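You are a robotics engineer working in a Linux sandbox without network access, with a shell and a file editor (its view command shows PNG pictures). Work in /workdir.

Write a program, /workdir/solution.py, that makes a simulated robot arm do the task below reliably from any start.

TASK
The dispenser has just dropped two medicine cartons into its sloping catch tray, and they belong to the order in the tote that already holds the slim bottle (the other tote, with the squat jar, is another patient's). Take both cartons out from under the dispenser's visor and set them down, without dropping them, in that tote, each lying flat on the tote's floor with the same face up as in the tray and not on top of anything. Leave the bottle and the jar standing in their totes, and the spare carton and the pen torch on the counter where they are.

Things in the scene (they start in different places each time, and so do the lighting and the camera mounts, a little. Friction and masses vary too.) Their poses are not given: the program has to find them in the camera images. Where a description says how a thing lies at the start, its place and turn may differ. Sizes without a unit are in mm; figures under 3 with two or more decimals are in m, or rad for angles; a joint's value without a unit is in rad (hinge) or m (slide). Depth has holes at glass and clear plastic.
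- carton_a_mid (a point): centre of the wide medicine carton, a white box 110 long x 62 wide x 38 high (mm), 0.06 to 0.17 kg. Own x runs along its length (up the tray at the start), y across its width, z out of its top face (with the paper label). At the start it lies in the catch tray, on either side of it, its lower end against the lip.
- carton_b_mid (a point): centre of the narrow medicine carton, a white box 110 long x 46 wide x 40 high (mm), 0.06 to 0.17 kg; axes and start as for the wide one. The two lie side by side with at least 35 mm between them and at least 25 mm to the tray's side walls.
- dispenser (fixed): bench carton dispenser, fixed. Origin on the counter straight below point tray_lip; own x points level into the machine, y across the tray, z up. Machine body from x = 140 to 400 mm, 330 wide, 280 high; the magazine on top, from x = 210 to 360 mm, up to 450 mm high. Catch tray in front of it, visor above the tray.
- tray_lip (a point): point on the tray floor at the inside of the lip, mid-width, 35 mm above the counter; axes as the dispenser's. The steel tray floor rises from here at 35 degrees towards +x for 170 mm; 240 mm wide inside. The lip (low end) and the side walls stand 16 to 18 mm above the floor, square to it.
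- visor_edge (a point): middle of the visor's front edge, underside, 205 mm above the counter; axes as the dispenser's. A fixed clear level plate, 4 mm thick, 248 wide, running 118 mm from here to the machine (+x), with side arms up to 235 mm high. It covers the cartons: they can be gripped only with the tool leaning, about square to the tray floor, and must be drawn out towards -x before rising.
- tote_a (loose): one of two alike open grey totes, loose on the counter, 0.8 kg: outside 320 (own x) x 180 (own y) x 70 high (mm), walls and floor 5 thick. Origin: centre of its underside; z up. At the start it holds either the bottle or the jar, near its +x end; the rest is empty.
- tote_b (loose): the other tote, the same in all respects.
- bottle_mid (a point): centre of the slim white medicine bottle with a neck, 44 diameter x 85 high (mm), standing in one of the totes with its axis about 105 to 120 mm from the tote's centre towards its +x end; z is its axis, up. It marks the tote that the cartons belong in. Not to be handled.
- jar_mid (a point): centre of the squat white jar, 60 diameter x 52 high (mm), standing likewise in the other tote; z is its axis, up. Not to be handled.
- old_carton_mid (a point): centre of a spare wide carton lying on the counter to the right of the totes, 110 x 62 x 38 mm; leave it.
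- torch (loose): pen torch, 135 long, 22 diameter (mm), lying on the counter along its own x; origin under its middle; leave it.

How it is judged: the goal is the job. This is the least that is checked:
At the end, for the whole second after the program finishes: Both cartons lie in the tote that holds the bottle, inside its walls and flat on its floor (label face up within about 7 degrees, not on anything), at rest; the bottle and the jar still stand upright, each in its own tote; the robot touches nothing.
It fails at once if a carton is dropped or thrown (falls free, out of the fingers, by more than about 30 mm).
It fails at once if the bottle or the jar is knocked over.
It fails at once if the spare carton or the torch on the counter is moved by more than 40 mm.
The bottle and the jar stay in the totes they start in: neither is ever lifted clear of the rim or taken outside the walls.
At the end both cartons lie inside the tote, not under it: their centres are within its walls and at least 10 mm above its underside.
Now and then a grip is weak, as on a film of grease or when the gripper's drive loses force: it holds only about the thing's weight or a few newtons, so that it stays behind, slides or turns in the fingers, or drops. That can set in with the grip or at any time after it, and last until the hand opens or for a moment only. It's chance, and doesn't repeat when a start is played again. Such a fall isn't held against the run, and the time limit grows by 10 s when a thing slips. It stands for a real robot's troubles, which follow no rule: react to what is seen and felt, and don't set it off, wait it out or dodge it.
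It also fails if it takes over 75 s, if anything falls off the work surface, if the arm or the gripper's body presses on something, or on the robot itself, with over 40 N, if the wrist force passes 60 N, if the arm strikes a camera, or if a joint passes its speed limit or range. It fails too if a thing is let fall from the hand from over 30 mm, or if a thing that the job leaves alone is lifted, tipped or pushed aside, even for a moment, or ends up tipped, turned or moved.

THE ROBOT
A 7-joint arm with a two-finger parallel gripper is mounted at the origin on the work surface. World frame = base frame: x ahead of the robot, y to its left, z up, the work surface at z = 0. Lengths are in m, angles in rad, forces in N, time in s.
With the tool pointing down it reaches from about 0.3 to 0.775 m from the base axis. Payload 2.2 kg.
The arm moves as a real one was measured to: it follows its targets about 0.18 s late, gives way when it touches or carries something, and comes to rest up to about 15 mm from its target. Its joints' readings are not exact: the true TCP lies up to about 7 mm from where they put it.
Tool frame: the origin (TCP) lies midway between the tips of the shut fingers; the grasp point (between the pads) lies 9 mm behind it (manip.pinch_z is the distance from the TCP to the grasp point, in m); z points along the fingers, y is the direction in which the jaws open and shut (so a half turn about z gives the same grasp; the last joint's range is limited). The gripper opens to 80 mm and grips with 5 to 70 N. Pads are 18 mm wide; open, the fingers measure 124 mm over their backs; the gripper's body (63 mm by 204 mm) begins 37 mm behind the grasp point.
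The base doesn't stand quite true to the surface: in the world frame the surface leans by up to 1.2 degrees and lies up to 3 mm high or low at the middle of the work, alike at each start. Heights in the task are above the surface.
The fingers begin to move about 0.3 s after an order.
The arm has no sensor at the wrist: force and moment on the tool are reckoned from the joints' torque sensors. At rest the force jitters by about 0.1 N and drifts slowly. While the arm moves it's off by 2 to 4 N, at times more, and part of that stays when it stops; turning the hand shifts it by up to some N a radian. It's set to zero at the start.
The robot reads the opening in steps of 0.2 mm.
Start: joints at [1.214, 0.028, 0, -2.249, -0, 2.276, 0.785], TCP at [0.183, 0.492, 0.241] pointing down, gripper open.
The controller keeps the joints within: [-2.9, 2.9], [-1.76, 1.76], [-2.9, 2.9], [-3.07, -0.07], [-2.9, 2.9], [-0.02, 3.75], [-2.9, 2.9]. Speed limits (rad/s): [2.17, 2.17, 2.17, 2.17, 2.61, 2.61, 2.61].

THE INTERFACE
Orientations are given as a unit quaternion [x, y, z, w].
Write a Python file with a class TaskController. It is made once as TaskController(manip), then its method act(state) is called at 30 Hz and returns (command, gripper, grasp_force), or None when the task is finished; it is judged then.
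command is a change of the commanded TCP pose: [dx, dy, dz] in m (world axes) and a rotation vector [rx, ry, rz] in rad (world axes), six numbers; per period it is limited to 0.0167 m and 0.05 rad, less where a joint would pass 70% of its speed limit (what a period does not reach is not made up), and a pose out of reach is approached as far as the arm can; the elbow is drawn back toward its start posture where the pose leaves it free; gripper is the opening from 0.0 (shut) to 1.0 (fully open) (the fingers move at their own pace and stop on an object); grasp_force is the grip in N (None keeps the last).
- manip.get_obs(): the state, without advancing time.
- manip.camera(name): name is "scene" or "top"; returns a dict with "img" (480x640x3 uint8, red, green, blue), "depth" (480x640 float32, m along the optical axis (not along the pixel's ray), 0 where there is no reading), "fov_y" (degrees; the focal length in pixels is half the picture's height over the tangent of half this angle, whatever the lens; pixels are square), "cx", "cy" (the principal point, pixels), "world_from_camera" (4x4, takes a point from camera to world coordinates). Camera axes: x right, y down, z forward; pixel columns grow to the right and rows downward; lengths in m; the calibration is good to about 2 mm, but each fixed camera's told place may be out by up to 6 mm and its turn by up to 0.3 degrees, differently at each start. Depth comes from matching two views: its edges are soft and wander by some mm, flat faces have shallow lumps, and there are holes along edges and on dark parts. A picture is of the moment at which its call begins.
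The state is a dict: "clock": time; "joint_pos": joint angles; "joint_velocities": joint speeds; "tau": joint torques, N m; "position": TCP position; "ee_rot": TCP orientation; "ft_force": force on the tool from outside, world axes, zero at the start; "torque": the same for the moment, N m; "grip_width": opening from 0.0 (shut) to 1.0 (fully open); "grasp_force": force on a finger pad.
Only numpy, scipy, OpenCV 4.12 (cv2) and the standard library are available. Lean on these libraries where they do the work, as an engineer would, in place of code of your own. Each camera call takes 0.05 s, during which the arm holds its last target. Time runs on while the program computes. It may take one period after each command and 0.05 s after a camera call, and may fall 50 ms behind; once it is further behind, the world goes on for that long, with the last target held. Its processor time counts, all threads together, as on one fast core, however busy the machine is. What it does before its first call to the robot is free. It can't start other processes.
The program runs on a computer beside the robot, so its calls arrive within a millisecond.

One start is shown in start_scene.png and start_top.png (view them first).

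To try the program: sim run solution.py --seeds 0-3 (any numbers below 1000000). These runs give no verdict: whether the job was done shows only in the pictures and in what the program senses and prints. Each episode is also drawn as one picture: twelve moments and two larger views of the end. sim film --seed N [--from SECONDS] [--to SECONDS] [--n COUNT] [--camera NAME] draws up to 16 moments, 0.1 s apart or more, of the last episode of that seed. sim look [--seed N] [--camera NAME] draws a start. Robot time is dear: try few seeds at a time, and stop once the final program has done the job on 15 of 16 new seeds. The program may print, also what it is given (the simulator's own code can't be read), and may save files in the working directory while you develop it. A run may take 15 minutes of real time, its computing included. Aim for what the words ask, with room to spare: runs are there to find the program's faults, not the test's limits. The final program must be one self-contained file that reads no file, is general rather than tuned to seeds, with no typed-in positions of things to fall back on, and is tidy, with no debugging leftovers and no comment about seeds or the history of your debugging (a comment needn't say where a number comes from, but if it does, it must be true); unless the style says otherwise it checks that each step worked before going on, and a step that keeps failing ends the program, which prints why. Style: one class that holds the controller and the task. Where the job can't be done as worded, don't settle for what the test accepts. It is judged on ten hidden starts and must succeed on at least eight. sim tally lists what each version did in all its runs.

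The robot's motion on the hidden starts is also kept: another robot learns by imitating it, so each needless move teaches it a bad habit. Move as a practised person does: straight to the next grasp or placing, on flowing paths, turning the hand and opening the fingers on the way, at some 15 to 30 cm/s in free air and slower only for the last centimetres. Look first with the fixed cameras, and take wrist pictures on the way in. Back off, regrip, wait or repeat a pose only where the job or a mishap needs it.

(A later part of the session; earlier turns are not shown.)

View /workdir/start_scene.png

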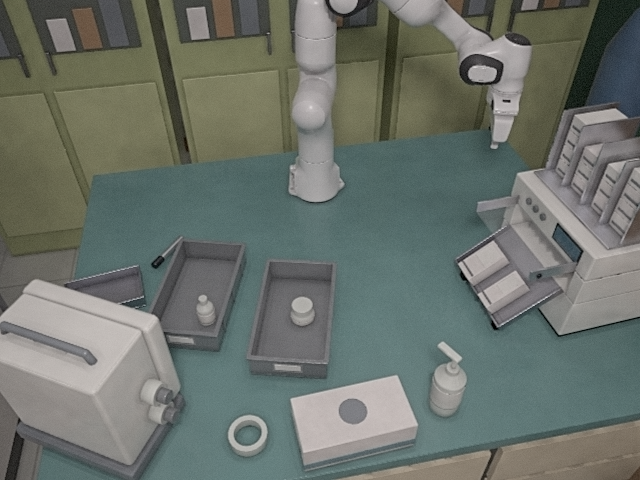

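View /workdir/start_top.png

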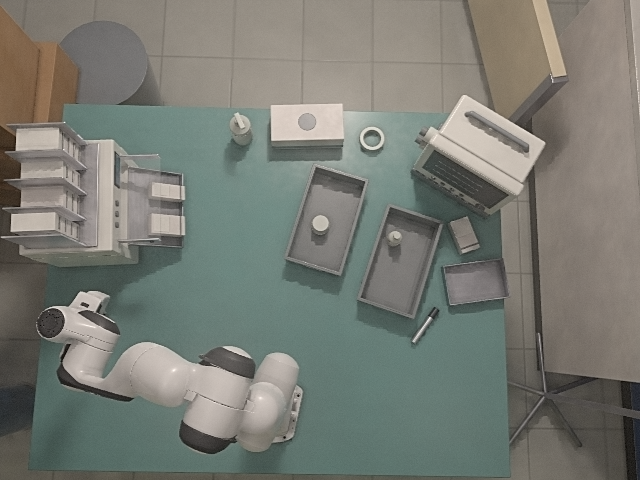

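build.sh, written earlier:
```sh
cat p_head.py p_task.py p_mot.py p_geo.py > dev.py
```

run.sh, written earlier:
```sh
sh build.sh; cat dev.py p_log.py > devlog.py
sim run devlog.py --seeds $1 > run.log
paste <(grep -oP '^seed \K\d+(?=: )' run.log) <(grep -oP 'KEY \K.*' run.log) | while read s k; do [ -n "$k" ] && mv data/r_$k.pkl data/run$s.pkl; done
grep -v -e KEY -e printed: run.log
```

```bash
cd /workdir && cat src.py | sed -n 1,520p
```

```bash
cd /workdir && cat src.py | sed -n 521,1100p; cat run.sh build.sh p_log.py p_drop.py
```

View /workdir/pics/part_0_43.png

```text
"""Move two cartons from a dispenser's catch tray into the tote that holds the bottle.

The two fixed cameras are first brought into agreement on the totes' rims. From then on
everything is reckoned in the counter's frame, and the arm's own position error is taken
out by sighting a black mark on the wrist. The cartons are gripped shallowly, so that the
gripper's body stays above the tote's rim when they are set on its floor.

A frame is a 4x4 matrix; a carton's has its origin at the centre and z out of the label.
A grasp is a frame at the TCP with y across the jaws and z pointing back up the tool.
A pose is the same as [x, y, z, yaw, pitch, roll]; a leg of a path is (pose, speed).
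"""
from collections import deque
from itertools import accumulate

import cv2
import numpy as np
from scipy import ndimage
from scipy.optimize import least_squares
from scipy.spatial import cKDTree
from scipy.spatial.transform import Rotation

cv2.setNumThreads(1)

# The things in the scene
CAMERAS = ("top", "scene")
CARTONS = {"wide": np.array([0.110, 0.062, 0.038]), "narrow": np.array([0.110, 0.046, 0.040])}
STRIPE_X = 0.043                                # a dark stripe crosses the label face this far from its middle
SLOPE, LIP_Z = np.radians(35), 0.035
VISOR_X, VISOR_Z, VISOR_SIZE = 0.022, 0.205, np.array([0.118, 0.248])
TOTE_INSIDE, RIM_WIDTH, RIM_Z, FLOOR_Z = np.array([0.310, 0.170]), 0.010, 0.070, 0.005
BOTTLE_RADIUS, NECK_RADIUS, SHOULDER_Z = 0.022, 0.014, 0.060

# The hand
MARK = np.array([0.0, 0.058, -0.152])           # the black mark on the wrist, in the tool frame
MAX_OPENING, MAX_REACH, WRIST_RADIUS = 0.080, 0.76, 0.047
FULL_GRIP, FIRM_GRIP, LIGHT_GRIP = 70.0, 45.0, 5.0
BODY_HALF = (0.019, 0.102)                      # the gripper's body, next to the fingers
FINGER_HALF, FINGER_THICKNESS, TIP_THICKNESS = 0.011, 0.026, 0.017

# The arm: its links as (length, rise, twist), and a model of how it follows its targets
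LINKS = np.array([[0, 0, 0, 0.0825, -0.0825, 0, 0.088], [0.333, 0, 0.316, 0, 0.384, 0, 0],
                  np.radians([0, -90, 90, 90, -90, 90, 90])]).T
TOOL_LENGTH = 0.219
PERIOD = 1 / 30
JOINT_STEPS = 0.62 * PERIOD * np.array([2.17] * 4 + [2.61] * 3)
DELAY, EASE = 0.08, 0.08                        # a dead time, then two first-order lags
JOINT_STIFFNESS, TOOL_STIFFNESS = np.array([40, 30, 50, 25, 35, 25, 10]), np.repeat([400, 15], 3)
JOINT_DRAG, TOOL_DRAG = np.array([5.1, 5.4, 6.9, 5.8, 2.9, 2.7, 1.3]), np.repeat([32, 1.8], 3)
FRICTION, REVERSAL = np.array([0.6, 0.9, 0.6, 1.6, 1.1, 0.6, 0.5]), 0.003
ELBOW_PULL = np.array([0, 0.6, 0.6, 0.6, 0.6, 0.6, 0])
P_GAIN, I_GAIN = 0.6, 1.8

# The way of working
HOLD_Z = 0.026                                  # the fingertips above a held carton's underside
RELEASE_GAP, AMPLE_ROOM, BOTTLE_MARGIN = 0.003, 0.020, 0.002
CARRY_Z, HIGH_Z = 0.14, 0.25
MOUTH_X, MOUTH_Z, MOUTH_LEAN = -0.05, 0.155, np.radians(15)    # in front of the visor
CORNER = np.array([-0.03, 0.19, HIGH_Z])        # clear of the visor's side arm, in the dispenser's frame
FAST, MEDIUM, SLOW, TURN_SPEED, BLEND_TIME = 0.26, 0.13, 0.05, 1.0, 0.45
MAP_CELL, MAP_HALF = 0.005, 200
MAX_MISHAPS = 4


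class TaskController:

    def __init__(self, manip):
        self.manip = manip
        self.random = np.random.default_rng(0)
        self.links = np.array([self._rigid([length, 0, 0], [twist, 0, 0]) for length, _, twist in LINKS])
        self.camera_poses, self.depth_scales = {}, {}
        self.counter = np.eye(4)                # world from counter
        self.offset = np.zeros(3)               # the hand's seen position less its reported one
        self.offset_variance = 0.006 ** 2 * np.eye(3)
        self.sighted_at = None

        self.state = None
        self.forces = deque(maxlen=30)
        self.opening, self.grip_force = MAX_OPENING, FIRM_GRIP
        self.target = None                      # the pose now asked for
        self.asked = None                       # the same, as the arm's position and rotation
        self.steps = deque(maxlen=24)           # the path's last steps, each with its time
        self.load = 0.0                         # the last of them as a share of the joints' speed limits
        self.sliding = np.zeros(7)              # which way each joint is meant to turn, -1 to 1
        self.error, self.lead, self.owed = np.zeros((3, 6))

        self.cartons = {}                       # where each carton is believed to be
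        self.in_tray, self.placed = set(CARTONS), set()
        self.unchecked = None                   # a carton set down and not yet seen lying there
        self.spots = {}                         # [x, y, yaw] in the tote for each carton
        self.program = self._task()

    def act(self, state):
        self.state = state
        self.forces.append(state["ft_force"])
        try:
            command = next(self.program)
        except StopIteration:
            return None
        except RuntimeError as trouble:
            print(f"Stopped at {state['clock']:.1f} s: {trouble}.")
            return None
        return command, self.opening / MAX_OPENING, self.grip_force

    # ------------------------------------------------------------------ the task

    def _task(self):
        """Each step returns None, or a mishap: (the carton's name, what happened to it)."""
        self.start_joints = self.state["joint_pos"]
        self._survey()
        for camera in CAMERAS:
            self._glance(camera)
        self.target = self.lookout = self._pose(self._hand() @ np.diag([1, -1, -1, 1]))
        order = sorted(CARTONS, key=lambda name: -np.linalg.solve(self.tray, self.cartons[name])[1, 3])
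        if not self._plan_spots(order):
            raise RuntimeError("there is no room for the cartons in the tote")
        self.state = self.manip.get_obs()

        mishaps = 0
        while self.unchecked or len(self.placed) < len(order):
            waiting = [name for name in order if name not in self.placed]
            mishap = yield from (self._transfer(waiting[0]) if waiting else self._withdraw())
            if mishap:
                mishaps += 1
                print(f"At {self.state['clock']:.1f} s the {mishap[0]} carton {mishap[1]}.")
                if mishaps > MAX_MISHAPS:
                    raise RuntimeError("too many mishaps")
                yield from self._find_again(mishap[0], order)
            elif waiting and waiting[0] not in self.placed:
                yield from self._find_again(waiting[0], order)
            if self.state["clock"] > 75 + 10 * mishaps:
                raise RuntimeError("the time is up")
        print(f"Both cartons lie in the bottle's tote at {self.state['clock']:.1f} s.")

    def _transfer(self, name):
        """Take a carton to the tote or, if it lies awkwardly, to a better lie on the counter."""
        grasp, rest = (self._grasps(name)[0], None) if name in self.in_tray else self._plan_regrasp(name)
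        pick = self.cartons[name] @ grasp
        width = CARTONS[name] @ np.abs(grasp[:3, 1])
        if name in self.in_tray:
            way_in = self._route(self._mouth(pick), CARRY_Z)
            way_out = [(self._pose(pick, (0.002, 0, 0.05)), MEDIUM), (self._mouth(pick), 0.8 * FAST)]
        else:
            way_in = self._route(self._raised(self._pose(pick, (0, 0, 0.08))), HIGH_Z)
            way_in.append((self._pose(pick, (0, 0, 0.08)), FAST))
            way_out = [(self._pose(pick, (0, 0, 0.05)), MEDIUM), (self._raised(self._pose(pick, (0, 0, 0.08))), FAST)]
        height = CARRY_Z if name in self.in_tray else HIGH_Z
        if rest is None:
            place = self._tote_grasp(name, way_out[-1][0][3])
        else:
            place = rest @ grasp

        for _ in range(3):
            mishap = yield from self._pick(name, pick, width, way_in)
            if mishap:
                return mishap
            event = yield from self._carry(pick, place, way_out, height)
            if event != "stayed":
                break
            print(f"At {self.state['clock']:.1f} s the grip on the {name} carton was weak: gripping again.")
            yield from self._let_go_at(pick, width)
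            way_in = []
        else:
            raise RuntimeError(f"the {name} carton cannot be held")

        if event == "blocked":
            rest = self._plan_rest(name, [grasp])[1]
            event = yield from self._carry(None, rest @ grasp, [(self._raised(self.target), MEDIUM)], HIGH_Z)
            if event is None:
                event = "could not be lowered into the tote"
                yield from self._release()
        if event:
            return name, event
        yield from self._release()
        self.in_tray.discard(name)
        if rest is None:
            self.cartons[name] = self.tote @ self._frame(*self.spots[name], FLOOR_Z + CARTONS[name][2] / 2)
            self.placed.add(name)
            self.unchecked = name
        return None

    def _pick(self, name, pick, width, way_in):
        """Go to the grasp and close. On the way the hand is sighted, and the carton last set down is checked."""
        legs = way_in + [(self._pose(pick, (0, 0, 0.05)), MEDIUM), (self._pose(pick, (0, 0, 0.02)), 0.7 * MEDIUM)]
        legs = (legs if way_in else []) + [(self._pose(pick), SLOW)]
        glances = list(zip(len(legs) - np.array([3.5, 3.1, 2.7, 2.3]), 2 * CAMERAS)) if way_in else []
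        self.grip_force = FIRM_GRIP

        def watch(progress):
            self.phase = 'in', progress - len(legs) #DBG
            hand = self._hand()[:3, 3]
            to_go = np.linalg.norm(hand - pick[:3, 3])
            if to_go < 0.005:
                self.opening = 0.0
            elif hand[2] > 0.12 and self.opening:
                self.opening = self._jaws_for(width)
            if to_go < 0.045 and self._resistance(pick[:3, 2]) > 10:
                self._give_way(pick[:3, 2])
                return name, "was struck by a finger"
            if glances and progress > glances[0][0]:
                self._glance(glances.pop(0)[1])
            return None if glances else self._unseen()

        mishap = yield from self._follow(legs, watch)
        if mishap:
            return mishap
        self.opening = 0.0
        self.phase = 'close', 0 #DBG
        yield from self._hold(1.0, lambda: self.state["grasp_force"] > 0.7 * FIRM_GRIP, correct=True)
        return (name, "was missed") if abs(self._width() - width) > 0.008 else None

    def _carry(self, pick, place, way_out, height):
        """Carry the held carton until it stands on its support. Returns None, or what went wrong."""
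        end, width = self._pose(place), self._width()
        legs = way_out + [(self._raised(end, height), FAST), (self._raised(end, end[2] + 0.025), MEDIUM),
                          (self._raised(end, end[2] - 0.015), SLOW)]
        glances = list(zip(len(way_out) + np.array([0.8, 0.95]), CAMERAS))
        grips = deque([FIRM_GRIP] * 3, maxlen=3)

        def watch(progress):
            self.phase = 'carry', progress #DBG
            hand = self._hand()[:3, 3]
            grips.append(self.state["grasp_force"])
            lost, weak = self._width() < width - 0.004, max(grips) < 0.5 * FIRM_GRIP
            if pick is not None and (lost or weak) and np.linalg.norm(hand - pick[:3, 3]) < 0.025:
                return "stayed"
            if lost:
                return "slipped out of the fingers"
            if weak:
                self.grip_force = FULL_GRIP
            if progress > len(way_out) + 1.2:
                early = hand[2] - end[2]
                if self._resistance([0, 0, 1]) > (10 if early > 0.045 else 8 if early > 0.012 else 5):
                    return "blocked" if early > 0.045 else "touched"
            elif glances and progress > glances[0][0]:
                self._glance(glances.pop(0)[1])
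            return None

        event = yield from self._follow(legs, watch)
        if event is None:
            yield from self._hold(0.4, lambda: self._resistance([0, 0, 1]) > 5, correct=True)
        if self.target[2] < height - 0.03 and event != "stayed":
            self._give_way([0, 0, 1])
        print('down', event, round((self.target[2] - end[2]) * 1e3, 1)) #DBG
        if event not in (None, "touched"):
            return event
        if self.target[2] > end[2] + 0.005:
            # The carton has slid or turned: held lightly, it is pressed flat on its support.
            self.phase = 'press', 0 #DBG
            self.grip_force = LIGHT_GRIP
            yield from self._follow([(end, SLOW)], lambda _: self._resistance([0, 0, 1]) > 20)
            yield from self._hold(0.25, correct=True)
            self._give_way([0, 0, 1])
            print('pressed', round((self.target[2] - end[2]) * 1e3, 1)) #DBG
        return None

    def _release(self):
        width = self._width()
        self.opening = min(MAX_OPENING, width + 2 * RELEASE_GAP)
        self.phase = 'open', 0 #DBG
        yield from self._hold(1.5, lambda: self._width() > width + 0.001, correct=True)
        if self._width() <= width + 0.001:
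            raise RuntimeError("the fingers do not open")

    def _let_go_at(self, pick, width):
        """Open the fingers after a weak grip, first putting the carton back if they still hold it."""
        self.phase = 'back', 0 #DBG
        held = self._width() > width - 0.008
        if not held:
            self.opening = self._jaws_for(width)
        yield from self._follow([(self._pose(pick, (0, 0, 0.002 if held else 0.025)), 0.7 * MEDIUM)],
                                lambda _: self._resistance(pick[:3, 2]) > 20)
        yield from self._hold(0.2, correct=True)
        self.opening = self._jaws_for(width)
        yield from self._hold(2.0, lambda: self._width() > self.opening - 0.002, correct=True)

    def _withdraw(self):
        self.phase = 'up', 0 #DBG
        yield from self._follow(self._way_up(0.2))
        yield from self._hold(0.2)
        for camera in CAMERAS:
            self._glance(camera)
        return self._unseen()

    def _glance(self, camera):
        """Take a picture if it can show the wrist's mark, or the carton last set down."""
        hand = self._hand(self.manip.get_obs())
        mark = self._apply(hand, MARK)
        sight = (self.camera_poses[camera][:3, 3] - mark) @ hand[:3, :3]
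        sight_line = np.linspace(MARK, MARK + 0.18 * sight / np.linalg.norm(sight), 10)
        mark_shows = np.linalg.norm(sight_line[:, :2], axis=1).min() > WRIST_RADIUS
        if not mark_shows and not self.unchecked:
            return
        view = self._view(camera)
        if mark_shows:
            self._sight_mark(view, mark)
        if self.unchecked:
            face = self._grid(np.linspace(-0.4, 0.4, 11), np.linspace(-0.25, 0.25, 5), [0.5]) * CARTONS[self.unchecked]
            behind = self._behind(view, self._apply(self.cartons[self.unchecked], face))
            print('check', self.unchecked, camera, np.mean(np.abs(behind) < 0.01).round(2), np.mean(behind > 0.02).round(2)) #DBG
            if np.mean(np.abs(behind) < 0.01) > 0.5 and np.mean(behind > 0.02) < 0.1:
                self.unchecked = None

    def _unseen(self):
        return self.unchecked and (self.unchecked, "is not seen lying flat in the tote")

    def _find_again(self, name, order):
        """Move out of the cameras' way, find a carton that is not where it should be, and plan anew."""
        self.phase = 'look', 0 #DBG
        self.placed.discard(name)
        self.in_tray.discard(name)
        if self.unchecked == name:
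            self.unchecked = None
        if self.opening == 0 or self._width() < self.opening - 0.004:
            self.opening = min(MAX_OPENING, self._width() + 2 * RELEASE_GAP)
        yield from self._follow(self._route(self.lookout, HIGH_Z))
        yield from self._hold(0.2)
        self.opening = MAX_OPENING
        views = {camera: self._view(camera, 2) for camera in CAMERAS}
        self.looks = getattr(self, 'looks', []) + [(name, dict(self.cartons), views)] #DBG
        other = self.cartons[next(n for n in order if n != name)]
        score, frame = max((found for found in self._match_in_tray(views, name)
                            if np.linalg.norm(found[1][:3, 3] - other[:3, 3]) > 0.05), key=lambda found: found[0])
        if score > 0.7:
            self.in_tray.add(name)
        else:
            frame = self._locate(views, name)
        self.cartons[name] = frame
        self._map_solids(self._cloud(views["top"]), name)

        inside = np.linalg.solve(self.tote, frame)
        print('found', round(score, 2), (inside[:3, 3] * 1e3).round(), inside[2, :3].round(2)) #DBG
        if (inside[2, 2] > np.cos(np.radians(5)) and inside[2, 3] < FLOOR_Z + CARTONS[name][2] / 2 + 0.005
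                and (np.abs(inside[:2, 3]) < TOTE_INSIDE / 2).all()):
            self.spots[name] = np.r_[inside[:2, 3], np.arctan2(inside[1, 0], inside[0, 0])]
            self.placed.add(name)
        if not self._plan_spots([n for n in order if n not in self.placed]):
            self.placed.discard(name)
            if not self._plan_spots([n for n in order if n not in self.placed]):
                raise RuntimeError("there is no room left for the cartons in the tote")
        self.state = self.manip.get_obs()

    # ------------------------------------------------------------------ paths

    def _mouth(self, pick):
        """The pose in front of the visor through which the hand goes to and from a carton in the tray."""
        y = np.linalg.solve(self.dispenser, pick)[1, 3]
        return self._pose(self.dispenser @ self._rigid([MOUTH_X, y, MOUTH_Z], [0, -MOUTH_LEAN, 0]))

    @staticmethod
    def _raised(pose, z=HIGH_Z):
        return np.r_[pose[:2], z, pose[3:]]

    def _way_up(self, height):
        """Legs that draw the hand back along its fingers, and then up to a height."""
        back = np.r_[Rotation.from_euler("ZYX", self.target[3:]).apply([0, 0, 1]), 0, 0, 0]
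        if self.target[2] > height - 0.02:
            return []
        clear = self.target + back * min(0.11, height - self.target[2])
        return [(self.target + 0.02 * back, MEDIUM), (self._raised(clear, height), 0.85 * FAST)]

    def _route(self, goal, height):
        """Legs to a pose in free air, around the dispenser's corner if that is in the way."""
        legs = self._way_up(height)
        ends = self._apply(np.linalg.inv(self.dispenser), np.array([self.target[:3], goal[:3]]))
        if (ends[:, :2] > CORNER[:2]).all(1).any():
            legs.append((self._pose(self.dispenser, CORNER), FAST))
        return legs + [(goal, FAST)]

    def _tote_grasp(self, name, yaw):
        """The grasp at a carton's spot in the tote that takes the smaller turn from `yaw`."""
        options = self.tote @ self._frame(*self.spots[name], FLOOR_Z + HOLD_Z) @ self._frame(0, 0, [0, np.pi])
        return min(options, key=lambda f: abs(self._pose(f)[3] - yaw) + 10 * (abs(self._last_joint(f)) > 2.5))

    # ------------------------------------------------------------------ control

    def _width(self):
        return self.state["grip_width"] * MAX_OPENING

    @staticmethod
    def _jaws_for(width):
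        return np.minimum(width + 0.02, MAX_OPENING)

    def _hand(self, state=None):
        """The tool frame as it really stands."""
        state = state or self.state
        reported = self._rigid(state["position"], Rotation.from_quat(state["ee_rot"]).as_rotvec())
        frame = np.linalg.solve(self.counter, reported)
        frame[:3, 3] += self.offset
        return frame

    def _resistance(self, direction):
        """How hard something has lately begun to push the hand in a direction, from force and lag, in N."""
        forces = np.array(self.forces)
        push = forces[-2:].mean(0) - np.median(forces[:20], 0) - TOOL_STIFFNESS[0] * self.error[:3]
        return push @ direction

    def _give_way(self, direction):
        """Stop pressing on: along `direction`, ask for the place where the hand is."""
        along = (self._hand()[:3, 3] - self.target[:3]) @ direction
        self.target = self.target + np.r_[along * np.array(direction), 0, 0, 0]

    def _hold(self, seconds, until=lambda: False, correct=False):
        end = self.state["clock"] + seconds
        while self.state["clock"] < end and not until():
            yield self._command(self.target, correct)

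    def _follow(self, legs, watch=lambda progress: None):
        """Run through the legs with rounded corners, more slowly where a joint could not keep up.
        `watch` is told how many legs are done; if it returns something, the move ends with that."""
        poses = np.array([self.target] + [pose for pose, _ in legs])
        moves = np.diff(poses, axis=0)
        durations = np.maximum(np.linalg.norm(moves[:, :3], axis=1) / [speed for _, speed in legs],
                               np.linalg.norm(moves[:, 3:], axis=1) / TURN_SPEED)
        knots = np.r_[0, np.cumsum(durations.clip(PERIOD))]
        blend = np.linspace(-0.5, 0.5, 25) * BLEND_TIME
        time, clock, advance = blend[0], self.state["clock"] - PERIOD, PERIOD
        while time < knots[-1] + blend[-1]:
            advance = min(self.state["clock"] - clock, 1.5 * PERIOD, 0.75 * advance / max(self.load, 0.01))
            advance = max(advance, 0.1 * PERIOD)
            time, clock = time + advance, self.state["clock"]
            event = watch(np.interp(time - DELAY - 2 * EASE, knots, range(len(knots))))
            if event:
                return event
            if np.linalg.norm(self.error[:3]) > 0.05:
                raise RuntimeError("the arm does not follow its path")
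            yield self._command(np.array([np.interp(time + blend, knots, axis).mean() for axis in poses.T]))
        return None

    def _command(self, pose, correct=True):
        """This period's command towards `pose`. The arm is asked for a little more than the path,
        to overcome its friction and drag, and what error remains is fed back."""
        self.target, now = pose, self.manip.get_obs()["clock"]
        position = self._apply(self.counter, pose[:3] - self.offset)
        rotation = Rotation.from_matrix(self.counter[:3, :3]) * Rotation.from_euler("ZYX", pose[3:] + [0, 0, np.pi])
        measured = self.state["position"], Rotation.from_quat(self.state["ee_rot"])
        step, gap = (np.r_[position - p, (rotation * r.inv()).as_rotvec()]
                     for p, r in (self.asked or measured, measured))
        self.asked = position, rotation
        self.steps.append(np.r_[now, step])
        clocks, steps = np.split(np.array(self.steps), [1], axis=1)
        age = ((self.state["clock"] - clocks - DELAY) / EASE).clip(0)
        self.error = gap - (steps * (1 + age) * np.exp(-age)).sum(0)
        age = (now + PERIOD / 2 - clocks) / EASE
        velocity = (steps * age * np.exp(-age)).sum(0) / EASE

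        joints = self.state["joint_pos"] + DELAY * self.state["joint_velocities"]
        jacobian = self._jacobian(joints)
        inverse = jacobian.T @ np.linalg.inv(jacobian @ jacobian.T + 1e-4 * np.eye(6))
        self.load = np.abs(inverse @ step / JOINT_STEPS).max()
        if correct:
            drift = (np.eye(7) - inverse @ jacobian) @ (ELBOW_PULL * (self.start_joints - joints))
            speeds = inverse @ velocity + drift
            turns = (speeds + I_GAIN * inverse @ self.error) * PERIOD
            self.sliding = np.clip(self.sliding + turns / REVERSAL, -1, 1)
            torque = FRICTION * self.sliding + JOINT_DRAG * speeds + jacobian.T @ (TOOL_DRAG * velocity)
            stiffness = np.diag(JOINT_STIFFNESS) + jacobian.T * TOOL_STIFFNESS @ jacobian
            lead = jacobian @ np.linalg.solve(stiffness, torque) - 2 * EASE * velocity + P_GAIN * self.error
            step = step + lead - self.lead + I_GAIN * PERIOD * self.error
            self.lead = lead

        # What the limits per period do not allow now is sent later.
        wanted = self.owed + step
        step = wanted / max(1, np.abs(inverse @ wanted / JOINT_STEPS).max(),
                            np.linalg.norm(wanted[:3]) / 0.016, np.linalg.norm(wanted[3:]) / 0.048)
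        self.owed = wanted - step
        return step

    def _jacobian(self, joints):
        frames = np.array(list(accumulate(self.links @ self._frame(0, 0, joints, LINKS[:, 1]), np.matmul)))
        axes, origins = frames[:, :3, 2], frames[:, :3, 3]
        return np.c_[np.cross(axes, origins[-1] + TOOL_LENGTH * axes[-1] - origins), axes].T

    def _sight_mark(self, view, mark):
        """Correct the hand's position by how far the mark is seen from where it is believed to be."""
        if self.sighted_at is not None:
            self.offset_variance += np.eye(3) * (0.0002 + 0.008 * np.linalg.norm(mark - self.sighted_at)) ** 2
        self.sighted_at = mark
        expected = self._project(view, mark)
        middle = np.rint(expected)
        patch = cv2.getRectSubPix(view["grey"], (41, 41), tuple(middle))
        around = cv2.morphologyEx(cv2.GaussianBlur(patch, (0, 0), 0.7), cv2.MORPH_CLOSE, np.ones((7, 7)))
        darkness = 1 - patch / around.clip(1)
        count, labels, stats, _ = cv2.connectedComponentsWithStats((darkness > 0.4).astype(np.uint8))
        blobs = [ndimage.center_of_mass((darkness - 0.2).clip(0) * ndimage.binary_dilation(labels == k))[::-1]
                 for k in range(1, count) if 8 < stats[k, cv2.CC_STAT_AREA] < 60]
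        slope = (self._project(view, mark + 0.001 * np.eye(3)) - expected).T / 0.001
        weight = np.linalg.inv(slope @ self.offset_variance @ slope.T + 0.25 ** 2 * np.eye(2))
        miss = min((middle - 20 + blob - expected for blob in blobs), key=lambda m: m @ weight @ m, default=None)
        if miss is None or miss @ weight @ miss > 8: print('sight', round(self.state['clock'], 2), miss) #DBG
        if miss is not None and miss @ weight @ miss < 20:
            gain = self.offset_variance @ slope.T @ weight
            self.offset = self.offset + gain @ miss
            self.offset_variance -= gain @ slope @ self.offset_variance

    # ------------------------------------------------------------------ where the cartons go

    def _plan_spots(self, names):
        """Find the roomiest spots for the cartons still to be set down, in that order. False if there are none."""
        if not names:
            return True
        turn = self._pose(self.tote)[3] - self._pose(self.tray)[3]

        def rate(layouts):
            lying, rooms, cost = {name: self.spots[name] for name in self.placed}, [], 0
            for name, spots in zip(names, layouts.swapaxes(0, 1)):
                size = CARTONS[name]
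                tips = FINGER_HALF, size[1] / 2 + RELEASE_GAP + TIP_THICKNESS
                rooms.append(self._room(spots, size))
                rooms += [self._gap(spots, half, lying[n], CARTONS[n] / 2) for n in lying for half in (size / 2, tips)]
                lying[name] = spots
                cost += 0.0005 * (np.abs(np.sin(spots[:, 2] + turn)) + np.abs(np.sin(2 * spots[:, 2])))
            return np.min(rooms, 0).clip(max=AMPLE_ROOM) - cost

        bounds = np.array([0.11, 0.04, np.pi / 2])
        room, layout = self._evolve(rate, self.random.uniform(-bounds, bounds, (12000, len(names), 3)),
                                    np.outer(np.geomspace(0.015, 0.0005, 30), [1, 1, 15]), 200)
        self.spots.update(zip(names, layout))
        self.dbg4 = room; print('plan', round(room * 1e3, 1), (self.bottle * 1e3).round()) #DBG
        return room > 0.001
```

```text
    def _room(self, spots, size):
        """The room that a carton, and the hand on it, leave at each [x, y, yaw] in the tote."""
        carton, fingers = size / 2, (FINGER_HALF, size[1] / 2 + RELEASE_GAP + FINGER_THICKNESS)
        cos, sin = np.abs(np.cos(spots[:, 2])), np.abs(np.sin(spots[:, 2]))
        rooms = [self._gap(spots, half, np.r_[self.bottle, 0], (0, 0)) - radius - BOTTLE_MARGIN
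                 for half, radius in ((carton, BOTTLE_RADIUS), (fingers, BOTTLE_RADIUS), (BODY_HALF, NECK_RADIUS))]
        for half in (carton, fingers):
            rooms.append(TOTE_INSIDE[0] / 2 - np.abs(spots[:, 0]) - half[0] * cos - half[1] * sin)
            rooms.append(TOTE_INSIDE[1] / 2 - np.abs(spots[:, 1]) - half[0] * sin - half[1] * cos)

        frames = self.tote @ self._frame(*spots.T)
        centres, jaws = frames[:, :2, 3], frames[:, :2, 1]
        reach = np.linalg.norm(centres, axis=1)
        ahead = centres / reach[:, None]
        wrist = centres - 0.09 * ahead
        low, high = self.distance_maps
        discs = ((low, centres + 0.08 * jaws, 0.035), (low, centres - 0.08 * jaws, 0.035), (high, centres, 0.06),
                 (high, wrist, 0.07), (high, wrist + 0.08 * ahead[:, ::-1] * [-1, 1], 0.06))
        rooms += [self._sample(distances, points[:, ::-1] / MAP_CELL + MAP_HALF) - radius
                  for distances, points, radius in discs]
        return np.min(rooms + [MAX_REACH - reach], 0)

    def _map_surroundings(self, cloud):
        """Plan views of the distance to what the gripper's body, and the wrist above it, could strike."""
        points = cloud[::2, ::2].reshape(-1, 3)
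        points = points[points[:, 2] > RIM_Z - 0.005]
        for tote in self.totes:
            points = points[(np.abs(self._apply(np.linalg.inv(tote), points)[:, :2]) > TOTE_INSIDE / 2 + 0.03).any(1)]
        points = np.r_[points, self._visor_points()]
        self.distance_maps = []
        for z in (0, 0.18):
            free = np.ones((2 * MAP_HALF + 1,) * 2)
            cells = np.rint(points[points[:, 2] > z, :2] / MAP_CELL).clip(-MAP_HALF, MAP_HALF) + MAP_HALF
            free[tuple(cells.astype(int).T)] = 0
            self.distance_maps.append(ndimage.distance_transform_edt(free) * MAP_CELL)

    def _visor_points(self):
        edge = self._outline(VISOR_SIZE, VISOR_Z, 0.01)[0][:, 0]
        return self._apply(self.dispenser, edge + [VISOR_X + VISOR_SIZE[0] / 2, 0, 0])

    # ------------------------------------------------------------------ a carton that has fallen

    def _grasps(self, name):
        """Grasps in a carton's frame, on its faces and over its ends' edges. The first two suit the tote."""
        size = CARTONS[name]
        grasps = [self._frame(0, 0, 0, HOLD_Z - size[2] / 2)]
        for roll in (0, np.pi / 2):
            side = self._rigid([0, 0, 0], [roll, 0, 0])
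            inset = np.abs(size @ side[:3, :3]) / 2 - 0.018
            for angle in np.radians(np.arange(0, 360, 45)):
                point = np.rint([np.sin(angle), 0, np.cos(angle)]) * inset
                shifts = (0, -0.03, 0.03) if point[0] == 0 else (0,)
                grasps += [side @ self._rigid(point + [shift, 0, 0], [0, angle, 0]) for shift in shifts]
        return (np.array(grasps)[:, None] @ self._frame(0, 0, [0, np.pi])).reshape(-1, 4, 4)

    def _plan_regrasp(self, name):
        """A grasp on a fallen carton, and where to rest it on the counter (None if it can go to the tote)."""
        grasps = self._grasps(name)
        picks, widths = self.cartons[name] @ grasps, np.abs(grasps[:, :3, 1]) @ CARTONS[name]
        room = self._hand_room(picks, widths)
        print('regrasp rooms', np.sort(room)[-4:].round(3), room[:2].round(3)) #DBG
        direct = [i for i in (0, 1) if room[i] > 0]
        if direct:
            return grasps[min(direct, key=lambda i: abs(self._last_joint(picks[i])))], None
        if room.max() < -0.004:
            raise RuntimeError(f"the {name} carton lies where the fingers cannot get at it")
        return self._plan_rest(name, grasps[room > min(0.002, room.max() - 0.001)])

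    def _plan_rest(self, name, grasps):
        """The grasp, and the lie on bare counter, that leave the fewest quarter turns to bring the label up."""
        size, top = CARTONS[name], self.first_views["top"]
        bare = ndimage.distance_transform_edt(top["pale"] < 0.86 * top["grey"]) * top["pose"][2, 3] / top["focal"]
        reach, bearing = self._grid(np.linspace(0.36, 0.66, 11), np.radians(np.arange(-60, 50, 4))).T
        places = np.c_[reach * np.cos(bearing), reach * np.sin(bearing), 0 * reach]
        space = self._sample(bare, self._project(top, places))
        places = places[np.argsort(-space)[:min(25, np.sum(space > 0.07))]]

        lies = np.tile(np.eye(4), (24, 1, 1))
        lies[:, :3, :3] = Rotation.create_group("O").as_matrix()
        lies[:, 2, 3] = np.abs(lies[:, 2, :3]) @ size / 2
        spots = [self._frame(x, y, yaw) for x, y, _ in places for yaw in np.radians([0, 30, 60])]
        rests = (np.reshape(spots, (-1, 1, 4, 4)) @ lies).reshape(-1, 4, 4)
        turns_left = np.where(rests[:, 2, 2] > 0.9, 0, np.where(np.abs(rests[:, 2, 0]) > 0.9, 1, 2))
        slanted = [grasp for grasp in self._grasps(name) if 0.1 < abs(grasp[0, 2]) < 0.9]
        turnable = np.any([self._hand_room(rests @ grasp, size @ np.abs(grasp[:3, 1])) > 0.01 for grasp in slanted], 0)
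        turns_left = np.where(turnable | (turns_left == 0), turns_left, 3)
        options = []
        for grasp in grasps:
            pick, hands = self.cartons[name] @ grasp, rests @ grasp
            room = self._hand_room(hands, size @ np.abs(grasp[:3, 1]))
            outward = np.maximum(0, -np.sum(hands[:, :2, 2] * hands[:, :2, 3], 1))
            cost = (3 * turns_left + np.linalg.norm(hands[:, :2, 3] - pick[:2, 3], axis=1) + outward
                    + 0.2 * np.abs(self._last_joint(hands) - self._last_joint(pick)) + 5 * np.linalg.norm(grasp[:3, 3]))
            options += [(cost[i], grasp, rests[i]) for i in np.flatnonzero(room > 0.003)]
        if not options:
            raise RuntimeError(f"there is no room on the counter to turn the {name} carton")
        return min(options, key=lambda option: option[0])[1:]

    def _map_solids(self, cloud, name=None):
        """Points on everything that stands on the counter, except for the named carton."""
        points = cloud[::2, ::2].reshape(-1, 3)
        points = points[(np.abs(points - [0.55, 0, 0.23]) < [0.35, 0.6, 0.21]).all(1)]
        if name:
            points = points[self._outside(self.cartons[name], CARTONS[name], points).max(-1) > 0.015]
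        walls = np.concatenate([self._outline(TOTE_INSIDE + thickness, z, 0.005)[0][:, 0]
                                for thickness in (0, 0.01) for z in np.linspace(0.01, RIM_Z, 9)])
        for tote in self.totes:
            beyond = np.abs(self._apply(np.linalg.inv(tote), points)[:, :2]) - TOTE_INSIDE / 2
            points = np.r_[points[np.abs(beyond.max(1)) > 0.02], self._apply(tote, walls)]
        self.solids = cKDTree(np.r_[points, self._visor_points()])

    def _hand_room(self, grasps, widths):
        """The room around the opened hand at each grasp and on the way in; -1 if the arm cannot stand so."""
        room = np.full(len(grasps), -1.0)
        reach = np.linalg.norm(grasps[:, :2, 3], axis=1)
        usable = ((grasps[:, 2, 2] > np.cos(np.radians(55))) & (np.abs(self._last_joint(grasps)) < 2.1)
                  & (reach < MAX_REACH))
        grasps, half = grasps[usable], np.broadcast_to(self._jaws_for(widths) / 2, usable.shape)[usable]
        # Spheres as [side of the jaws, y, z, radius]: the fingers, the body and the wrist.
        spheres = np.array([[s, s * r, z, r] for s in (-1, 1) for z, r in ((0.008, 0.008), (0.02, 0.009), (0.035, 0.012))]
                           + [[0, y, z, r] for z, r in ((0.064, 0.02), (0.095, 0.03)) for y in np.linspace(-0.08, 0.08, 9)]
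                           + [[0, 0, z, 0.05] for z in (0.15, 0.2, 0.27)])
        local = np.zeros((len(grasps), len(spheres), 3))
        local[..., 1], local[..., 2] = np.outer(half, spheres[:, 0]) + spheres[:, 1], spheres[:, 2]
        back = grasps[:, :3, 2]
        inward = np.cross(back, np.cross(grasps[:, :3, 3] * [-1, -1, 0], back))
        wrist = grasps[:, :3, 3] + TOOL_LENGTH * back + 0.088 * inward / np.linalg.norm(inward, axis=1, keepdims=True)
        centres, radii = np.hstack([self._apply(grasps, local), wrist[:, None]]), np.r_[spheres[:, 3], 0.09]
        distances = [self.solids.query(centres + step * back[:, None], distance_upper_bound=0.11)[0]
                     for step in (0, 0.03, 0.08)]
        room[usable] = (np.min(distances + [centres[..., 2]], 0) - radii).min(-1)
        return room

    def _new_points(self, views, name):
        """Points on what has newly come to lie somewhere, other than the other carton, and where each is seen from."""
        other = next(n for n in CARTONS if n != name)
        points, eyes = [], []
        for camera, view in views.items():
            cloud, before = self._cloud(view), self.first_views[camera]["depth"]
            in_tray = self._apply(np.linalg.inv(self.tray), cloud)
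            new = view["depth"] < cv2.erode(np.where(before > 0, before, np.inf), np.ones((3, 3))) - 0.012
            new |= (np.abs(in_tray - [0.05, 0, 0.05]) < [0.07, 0.11, 0.025]).all(-1)
            new &= (np.abs(cloud - [0.5, 0, 0.085]) < [0.35, 0.6, 0.07]).all(-1)
            new &= self._outside(self.cartons[other], CARTONS[other], cloud).max(-1) > 0.012
            points.append(cloud[cv2.morphologyEx(new.astype(np.uint8), cv2.MORPH_OPEN, np.ones((5, 5))) > 0])
            eyes.append(np.tile(view["pose"][:3, 3], (len(points[-1]), 1)))
        points, eyes = np.concatenate(points), np.concatenate(eyes)
        if len(points) < 150:
            raise RuntimeError(f"the {name} carton is nowhere to be seen")
        middle = points[cKDTree(points).query_ball_point(points, 0.05, return_length=True).argmax()]
        near = self.random.choice(np.flatnonzero(np.linalg.norm(points - middle, axis=1) < 0.085), 150)
        return points[near], eyes[near]

    def _locate(self, views, name):
        """The frame of a carton that may lie anywhere and anyhow: a box is fitted to depth, then also to edges."""
        size = CARTONS[name]
        points, eyes = self._new_points(views, name)
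        corners = self._grid(*[(-0.5, 0.5)] * 3) * size
        edges = self._grid(*[np.linspace(-0.5, 0.5, 9)] * 3)
        faces = np.sign(edges) * (np.abs(edges) == 0.5)
        edges, faces = (a[np.abs(faces).sum(1) == 2] for a in (edges * size, faces))
        slopes = [np.tanh(ndimage.gaussian_gradient_magnitude(view["pale"], 0.6) / 12) for view in views.values()]

        def rate_depth(frames):
            local, eye = (self._apply(np.linalg.inv(frames), p) for p in (points, eyes))
            front = (local * np.sign(eye) - size / 2).max(-1)
            gaps = np.maximum(np.abs(front), (np.abs(local) - size / 2).max(-1))
            lowest = self._apply(frames, corners)[..., 2].min(-1)
            return -np.log1p((gaps / 0.006) ** 2).mean(-1) + 50 * lowest.clip(max=0)

        def rate_both(frames):
            score = 0.4 * rate_depth(frames)
            for view, slope in zip(views.values(), slopes):
                eye = np.linalg.inv(frames)[:, :3] @ view["pose"][:, 3]
                seen = (faces * eye[:, None] > size / 2).any(-1)
                shown = self._sample(slope, self._project(view, self._apply(frames, edges)))
                score += (shown * seen).sum(-1) / seen.sum(-1)
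            return score

        def fit(rate, guesses, turn, spread, free=(1, 1, 1, 1, 1, 1)):
            def frames(x):
                return self._rigid(x[..., :3], x[..., 3:]) @ self._rigid([0, 0, 0], turn.as_rotvec())

            spreads = np.outer(np.geomspace(spread, spread / 10, 14), np.repeat([1, 25], 3) * free)
            score, best = self._evolve(lambda x: rate(frames(x)), guesses, spreads, 60)
            return score, frames(best)

        guesses = np.c_[self.random.normal(points.mean(0) - [0, 0, 0.01], 0.008, (1500, 3)),
                        Rotation.random(1500, self.random).as_rotvec()]
        rough = fit(rate_depth, guesses, Rotation.identity(), 0.008)[1]
        in_tote = any((self._outside(tote, np.r_[TOTE_INSIDE, 1], rough[:3, 3]) < 0).all() for tote in self.totes)
        fits = []
        for roll in (0, np.pi / 2):
            turn = Rotation.from_matrix(rough[:3, :3]) * Rotation.from_rotvec([roll, 0, 0])
            guesses = np.tile(np.r_[rough[:3, 3], 0, 0, 0], (60, 1))
            fits.append(fit(rate_both, guesses, turn, 0.004))
            # Lying on a face is likelier than a slight tilt, and is favoured.
            up = turn.inv().apply([0, 0, 1])
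            up = np.sign(up) * (np.abs(up) == np.abs(up).max())
            guesses[:, 2] = np.abs(up) @ size / 2 + FLOOR_Z * in_tote
            level = Rotation.align_vectors([0, 0, 1], turn.apply(up))[0] * turn
            score, frame = fit(rate_both, guesses, level, 0.004, (1, 1, 0, 0, 0, 1))
            fits.append((score + 0.15, frame))
        score, frame = max(fits, key=lambda found: found[0])
        self.dbg5 = tuple(f[0] for f in fits) #DBG
        if score < 0.6:
            raise RuntimeError(f"nothing in the pictures fits the {name} carton")
        return self._label_out(views, frame, size)

    def _label_out(self, views, frame, size):
        """Turn a fitted box so that z is out of the label: that face shows the stripe, or else is hidden."""
        line = self._grid([0], np.linspace(-0.3, 0.3, 9) * size[1], [size[2] / 2])
        stripes = np.array([line + [end * x, 0, 0] for end in (-1, 1) for x in STRIPE_X + np.linspace(-0.004, 0.004, 9)])
        options = []
        for face in (frame, frame @ np.diag([1, -1, -1, 1])):
            darkness, facing = 0, -1
            for view in views.values():
                sight = view["pose"][:3, 3] - face[:3, 3]
                cosine = face[:3, 2] @ sight / np.linalg.norm(sight)
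                facing = max(facing, cosine)
                if cosine > 0.25:
                    before, on, after = (np.median(self._sample(view["grey"], self._project(
                        view, self._apply(face, stripes + [step, 0, 0]))), -1) for step in (-0.006, 0, 0.006))
                    darkness = max(darkness, (1 - on / np.minimum(before, after)).max())
            options.append(((darkness if darkness > 0.12 else 0, -facing), face))
            self.dbg5 += (darkness, facing) #DBG
        return max(options, key=lambda option: option[0])[1]

    # ------------------------------------------------------------------ the scene

    def _survey(self):
        """Calibrate the cameras and find the totes, the bottle, the dispenser and the cartons."""
        views = self.first_views = {camera: self._view(camera, 2) for camera in CAMERAS}
        top = views["top"]
        clouds = {camera: self._cloud(view) for camera, view in views.items()}
< truncated lines 236-326 >
...[]
            for camera in CAMERAS:
                points = self._apply(np.linalg.inv(tote), clouds[camera][clouds[camera][..., 2] > 0.03])
                inside.append(points[(np.abs(points) < [*(TOTE_INSIDE / 2 - 0.015), 0.11]).all(1)])
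            if len(inside[0]) < 30:
                raise RuntimeError("a tote looks empty")
            spot, points = np.median(inside[0][:, :2], 0), np.concatenate(inside)
            heights = points[np.linalg.norm(points[:, :2] - spot, axis=1) < BOTTLE_RADIUS, 2]
            contents.append((np.percentile(heights, 92), spot, tote))
        (low, _, _), (high, spot, self.tote) = sorted(contents, key=lambda content: content[0])
        if high - low < 0.004:
            raise RuntimeError("the bottle cannot be told from the jar")

        angles = np.linspace(0, 2 * np.pi, 32, endpoint=False)
        outward = np.c_[np.cos(angles), np.sin(angles), 0 * angles]
        eye = self._apply(np.linalg.inv(self.tote), top["pose"][:3, 3])
        outline = outward * BOTTLE_RADIUS
        outline[:, 2] = np.where(outward[:, :2] @ (eye[:2] - spot) > 0, FLOOR_Z, SHOULDER_Z)
        spots = spot + self._grid(*[np.linspace(-0.016, 0.016, 33)] * 2)
        score = self._contrast(top, self.tote @ self._frame(*spots.T, 0),
                               outline - 0.003 * outward, outline + 0.003 * outward)
        self.bottle = spots[score.argmax()]
        self.dbg2 = low, high, self.bottle - spot, score.max() #DBG

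    def _find_dispenser(self, top, cloud):
        """The clear visor shows as a rectangular hole in the depth picture, next to the tall machine."""
        hole = cv2.morphologyEx((top["depth"] == 0).astype(np.uint8), cv2.MORPH_OPEN, np.ones((11, 11)))
        visors = self._rectangles(top, hole, VISOR_Z, VISOR_SIZE)
        if not visors:
            raise RuntimeError("the dispenser's visor was not found")
        visor = visors[0]
        tall = self._apply(np.linalg.inv(self._frame(*visor)), cloud[cloud[..., 2] > 0.25])
        if np.median(tall[(np.abs(tall[:, :2]) < [0.12, 0.1]).all(1), 0]) < 0:
            visor[2] += np.pi
        top["hole"] = cv2.GaussianBlur(100 * (top["depth"] == 0).astype(np.float32), (0, 0), 0.8)
        segments, outward = self._outline(VISOR_SIZE, VISOR_Z)
        segments, spread = segments[outward[:, 0] < 0.5], np.array([0.004, 0.004, 0.04])

        def misfit(place, prior, edges):
            return np.r_[self._edge_misfit(top, self._apply(self._frame(*place), segments), edges), (place - prior) / spread]

        for _ in range(2):
            edges = self._edges(top, self._apply(self._frame(*visor), segments), "hole", 4.0)
            visor = least_squares(misfit, visor, args=(visor, edges), loss="cauchy", x_scale=spread, max_nfev=8).x
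        self.dispenser = self._frame(*visor) @ self._frame(-VISOR_X - VISOR_SIZE[0] / 2, 0, 0)
        self.tray = self.dispenser @ self._rigid([0, 0, LIP_Z], [0, -SLOPE, 0])

    def _match_in_tray(self, views, name):
        """The best (score from 0 to 1, frame) for a carton against the lip, in each half of the tray."""
        size = CARTONS[name]
        segments, outward = self._outline(size, size[2] / 2, 0.014)

        def flanks(places, gap):
            frames = self.tray @ self._frame(*places.T, size[2] / 2)
            return [self._apply(frames, segments.mean(1) + step * outward) for step in (-gap, gap)]

        def edge_score(places, gap):
            # Glare can make the steel tray the brighter side of an edge.
            steps = [np.subtract(*(self._sample(view["pale"], self._project(view, p)) for p in flanks(places, gap)))
                     for view in views.values()]
            return np.tanh(np.abs(steps) / 25).mean((0, 2))

        found, steps = [], np.linspace(-0.003, 0.003, 7)
        for side in (1, -1):
            places = self._grid([size[0] / 2], side * np.arange(0, 0.1, 0.002), np.radians(np.arange(-6, 7, 3)))
            inner, outer = (self._behind(views["top"], points) for points in flanks(places, 0.008))
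            relief = np.nan_to_num(outer.clip(-0.04, 0.04) - np.abs(inner).clip(0, 0.04)).mean(-1) / 0.02
            score = (2 * edge_score(places, 0.0025) + relief) / 3
            places = places[score.argmax()] + self._grid(steps, steps, np.radians(np.arange(-4, 5)))
            fine = edge_score(places, 0.0012)
            place = np.average(places, 0, np.maximum(fine - 0.95 * fine.max(), 0))
            found.append((score.max(), self.tray @ self._frame(*place, size[2] / 2)))
        return found

    # ------------------------------------------------------------------ pictures

    def _view(self, camera, shots=1):
        """The mean of a few pictures. Its "pale" image sets white and grey off from the green counter."""
        frames = [self.manip.camera(camera) for _ in range(shots)]
        red, green, _ = cv2.split(sum(frame["img"].astype(np.float32) for frame in frames) / shots)
        readings = sum((frame["depth"] > 0).astype(np.float32) for frame in frames).clip(1)
        return {"grey": (red + green) / 2, "pale": 2 * red - green,
                "depth": sum(frame["depth"] for frame in frames) / readings * self.depth_scales.get(camera, 1),
                "focal": len(red) / 2 / np.tan(np.radians(frames[0]["fov_y"]) / 2),
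                "centre": np.array([frames[0]["cx"], frames[0]["cy"]]),
                "pose": self.camera_poses.get(camera, frames[0]["world_from_camera"])}

    @staticmethod
    def _project(view, points):
        local = (points - view["pose"][:3, 3]) @ view["pose"][:3, :3]
        return local[..., :2] / local[..., 2:] * view["focal"] + view["centre"]

    @staticmethod
    def _rays(view, pixels):
        return (pixels - view["centre"]) / view["focal"] @ view["pose"][:3, :2].T + view["pose"][:3, 2]

    @staticmethod
    def _sample(image, pixels, order=1):
        return ndimage.map_coordinates(image, [pixels[..., 1], pixels[..., 0]], order=order, mode="nearest")

    def _cloud(self, view):
        """The point seen at each pixel; NaN where there is no depth."""
        pixels = np.dstack(np.indices(view["depth"].shape)[::-1])
        depth = np.where(view["depth"] > 0, view["depth"], np.nan)
        return view["pose"][:3, 3] + self._rays(view, pixels) * depth[..., None]

    def _behind(self, view, points):
        """How far behind each point the seen surface lies; NaN where there is no depth."""
        depth = self._sample(view["depth"], self._project(view, points), 0)
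        return np.where(depth > 0, depth, np.nan) - (points - view["pose"][:3, 3]) @ view["pose"][:3, 2]

    def _rectangles(self, view, mask, z, size):
        """[x, y, yaw] of the mask's patches that are about `size` large at height z, best first."""
        found = []
        for contour in cv2.findContours(mask, cv2.RETR_LIST, cv2.CHAIN_APPROX_SIMPLE)[0]:
            if cv2.contourArea(contour) < 500:
                continue
            rays, eye = self._rays(view, contour[:, 0]), view["pose"][:3, 3]
            points = eye[:2] + rays[:, :2] * (z - eye[2]) / rays[:, 2:]
            centre, sides, angle = cv2.minAreaRect(points.astype(np.float32))
            if (sides[0] > sides[1]) != (size[0] > size[1]):
                sides, angle = sides[::-1], angle + 90
            found.append((np.abs(sides - size).sum(), *centre, np.radians(angle)))
        return [np.array(place) for misfit, *place in sorted(found) if misfit < 0.07]

    def _contrast(self, view, frames, bright, dark):
        """For each frame, how clearly the model's bright points outshine their dark partners."""
        bright, dark = (self._sample(view["pale"], self._project(view, self._apply(frames, points)))
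                        for points in (bright, dark))
        return np.tanh((bright - dark) / 30).mean(-1)

    def _edges(self, view, segments, channel="pale", reach=2.0):
        """Find steps, bright on the left, near the segments: which have one, its pixel and its normal."""
        ends = self._project(view, segments)
        along = ends[:, 1] - ends[:, 0]
        normals = along[:, ::-1] * [1, -1] / np.linalg.norm(along, axis=1, keepdims=True)
        offsets = np.arange(-reach - 0.75, reach + 0.8, 0.25)
        pixels = (ends[:, None, None, 0] + along[:, None, None] * np.linspace(0.1, 0.9, 8)[:, None, None]
                  + normals[:, None, None] * offsets[:, None])
        profile = self._sample(view[channel], pixels).mean(1)
        step = profile[:, 6:] - profile[:, :-6]
        peak = step.argmax(1)
        good = np.flatnonzero((step.max(1) > 10) & (peak > 0) & (peak < step.shape[1] - 1))
        weights = np.maximum(step[good] - 0.7 * step[good].max(1, keepdims=True), 0)
        shift = weights @ offsets[3:-3] / weights.sum(1)
        return good, ends[good].mean(1) + normals[good] * shift[:, None], normals[good]

    def _edge_misfit(self, view, segments, edges):
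        """The segments' distances from their edges, in units of the edges' noise."""
        good, pixels, normals = edges
        return ((self._project(view, segments[good].mean(1)) - pixels) * normals).sum(1) / 0.4

    # ------------------------------------------------------------------ geometry

    @staticmethod
    def _frame(x, y, yaw, z=0.0):
        """A level frame, or a stack of them if the arguments are arrays."""
        x, y, yaw, z = np.broadcast_arrays(x, y, yaw, z)
        frame = np.tile(np.eye(4), x.shape + (1, 1))
        frame[..., 0, 0] = frame[..., 1, 1] = np.cos(yaw)
        frame[..., 1, 0], frame[..., 0, 1] = np.sin(yaw), -np.sin(yaw)
        frame[..., :3, 3] = np.stack([x, y, z], -1)
        return frame

    @staticmethod
    def _rigid(shift, rotvec):
        frame = np.tile(np.eye(4), np.shape(shift)[:-1] + (1, 1))
        frame[..., :3, :3], frame[..., :3, 3] = Rotation.from_rotvec(rotvec).as_matrix(), shift
        return frame

    @staticmethod
    def _apply(frame, points):
        """Points taken out of a frame, or out of each of a stack of frames."""
        shift = frame[:3, 3] if frame.ndim == 2 else frame[:, None, :3, 3]
        return points @ np.swapaxes(frame[..., :3, :3], -1, -2) + shift

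    @staticmethod
    def _last_joint(grasps):
        """About where the last joint stands at each grasp."""
        bearing, yaw = (np.arctan2(grasps[..., 1, column], grasps[..., 0, column]) for column in (3, 0))
        return (np.pi / 4 + bearing - yaw + np.pi) % (2 * np.pi) - np.pi

    def _pose(self, grasp, point=(0, 0, 0)):
        """The pose at a point of a grasp's frame, with its yaw wound as the last joint would have it."""
        _, pitch, roll = Rotation.from_matrix(grasp[:3, :3]).as_euler("ZYX")
        yaw = np.pi / 4 + np.arctan2(grasp[1, 3], grasp[0, 3]) - self._last_joint(grasp)
        return np.r_[self._apply(grasp, np.array(point)), yaw, pitch, roll]

    def _outside(self, frame, size, points):
        """How far the points lie outside a box, along each of its axes."""
        return np.abs(self._apply(np.linalg.inv(frame), points)) - size / 2

    @staticmethod
    def _gap(a, half_a, b, half_b):
        """The gap between rectangles at [x, y, yaw] a and b (broadcast); negative if they overlap."""
        dx, dy, turn = np.moveaxis(b - a, -1, 0)
        cos, sin = np.abs(np.cos(turn)), np.abs(np.sin(turn))
        gaps = []
        for yaw, own, other in ((a[..., 2], half_a, half_b), (b[..., 2], half_b, half_a)):
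            along = np.abs(dx * np.cos(yaw) + dy * np.sin(yaw)) - own[0] - other[0] * cos - other[1] * sin
            across = np.abs(dy * np.cos(yaw) - dx * np.sin(yaw)) - own[1] - other[0] * sin - other[1] * cos
            gaps.append(np.where((along > 0) & (across > 0), np.hypot(along, across), np.maximum(along, across)))
        return np.maximum(*gaps)

    @staticmethod
    def _grid(*axes):
        """All combinations of the axes' values, one to a row."""
        return np.stack(np.meshgrid(*axes, indexing="ij"), -1).reshape(-1, len(axes))

    @staticmethod
    def _outline(size, z, piece=0.03):
        """A level rectangle as short anticlockwise segments, and their outward normals."""
        corners = np.array([[1, -1], [1, 1], [-1, 1], [-1, -1], [1, -1]]) * size[:2] / 2
        segments, normals = [], []
        for a, b in zip(corners, corners[1:]):
            length = np.linalg.norm(b - a)
            knots = np.linspace([*a, z], [*b, z], max(round(length / piece), 2) + 1)
            segments += zip(knots, knots[1:])
            normals += [np.array([b[1] - a[1], a[0] - b[0], 0]) / length] * (len(knots) - 1)
        return np.array(segments), np.array(normals)

    def _evolve(self, rate, guesses, spreads, keep):
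        """Search a rugged rating: keep the best guesses and jitter them by each spread in turn."""
        for spread in spreads:
            kept = guesses[np.argsort(-rate(guesses))[:keep]]
            guesses = np.concatenate([kept] + [self.random.normal(kept, spread) for _ in range(3)])
        ratings = rate(guesses)
        return ratings.max(), guesses[ratings.argmax()]
sh build.sh; cat dev.py p_log.py $2 > devlog.py
sim run devlog.py --seeds $1 > run.log
paste <(grep -oP '^seed \K\d+(?=: )' run.log) <(grep -oP 'KEY \K.*' run.log) | while read s k; do [ -n "$k" ] && mv data/r_$k.pkl data/run$s.pkl; done
grep -v -e KEY -e printed: run.log
cp src.py dev.py; grep -v "#DBG" src.py > solution.py

_Base = TaskController
class TaskController(_Base):
    def act(self, state):
        import pickle
        if not hasattr(self, 'log'): self.log = []; self.phase = ('start', 0)
        r = super().act(state)
        if self.target is not None:
            self.log.append(dict(st=state, hand=self._hand(), target=self.target, error=self.error, phase=self.phase, cmd=r, offset=self.offset))
        if r is None:
            key = '%.5f' % self.counter[2, 3] + '_%d' % (self.dispenser[0, 3] * 1e5)
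            print('KEY', key)
            pickle.dump(dict(log=self.log, end={n: self.manip.camera(n) for n in CAMERAS}, **{k: getattr(self, k, None) for k in ('cartons', 'tote', 'totes', 'tray', 'spots', 'bottle', 'dispenser', 'camera_poses', 'depth_scales', 'counter', 'looks', 'first_views')}), open('data/r_%s.pkl' % key, 'wb'))
        return r

_Base2 = TaskController
class TaskController(_Base2):
    def act(self, state):
        r = super().act(state)
        if r is None: return r
        if not hasattr(self, 'drop'):
            g = np.random.default_rng(int(self.dispenser[0, 3] * 1e3)); self.drop = g.uniform(0.0, 2.9); self.dropn = g.integers(2); self.dropt = None
            print('will drop', self.dropn, round(self.drop, 2))
        if self.dropt is None and self.phase[0] == 'carry' and len(self.placed) == self.dropn and self.phase[1] > self.drop:
            self.dropt = state['clock']; self.dropw = state['grip_width'] + 0.025
        if self.dropt is not None and state['clock'] < self.dropt + 0.3: return r[0], self.dropw, r[2]
        return r
```

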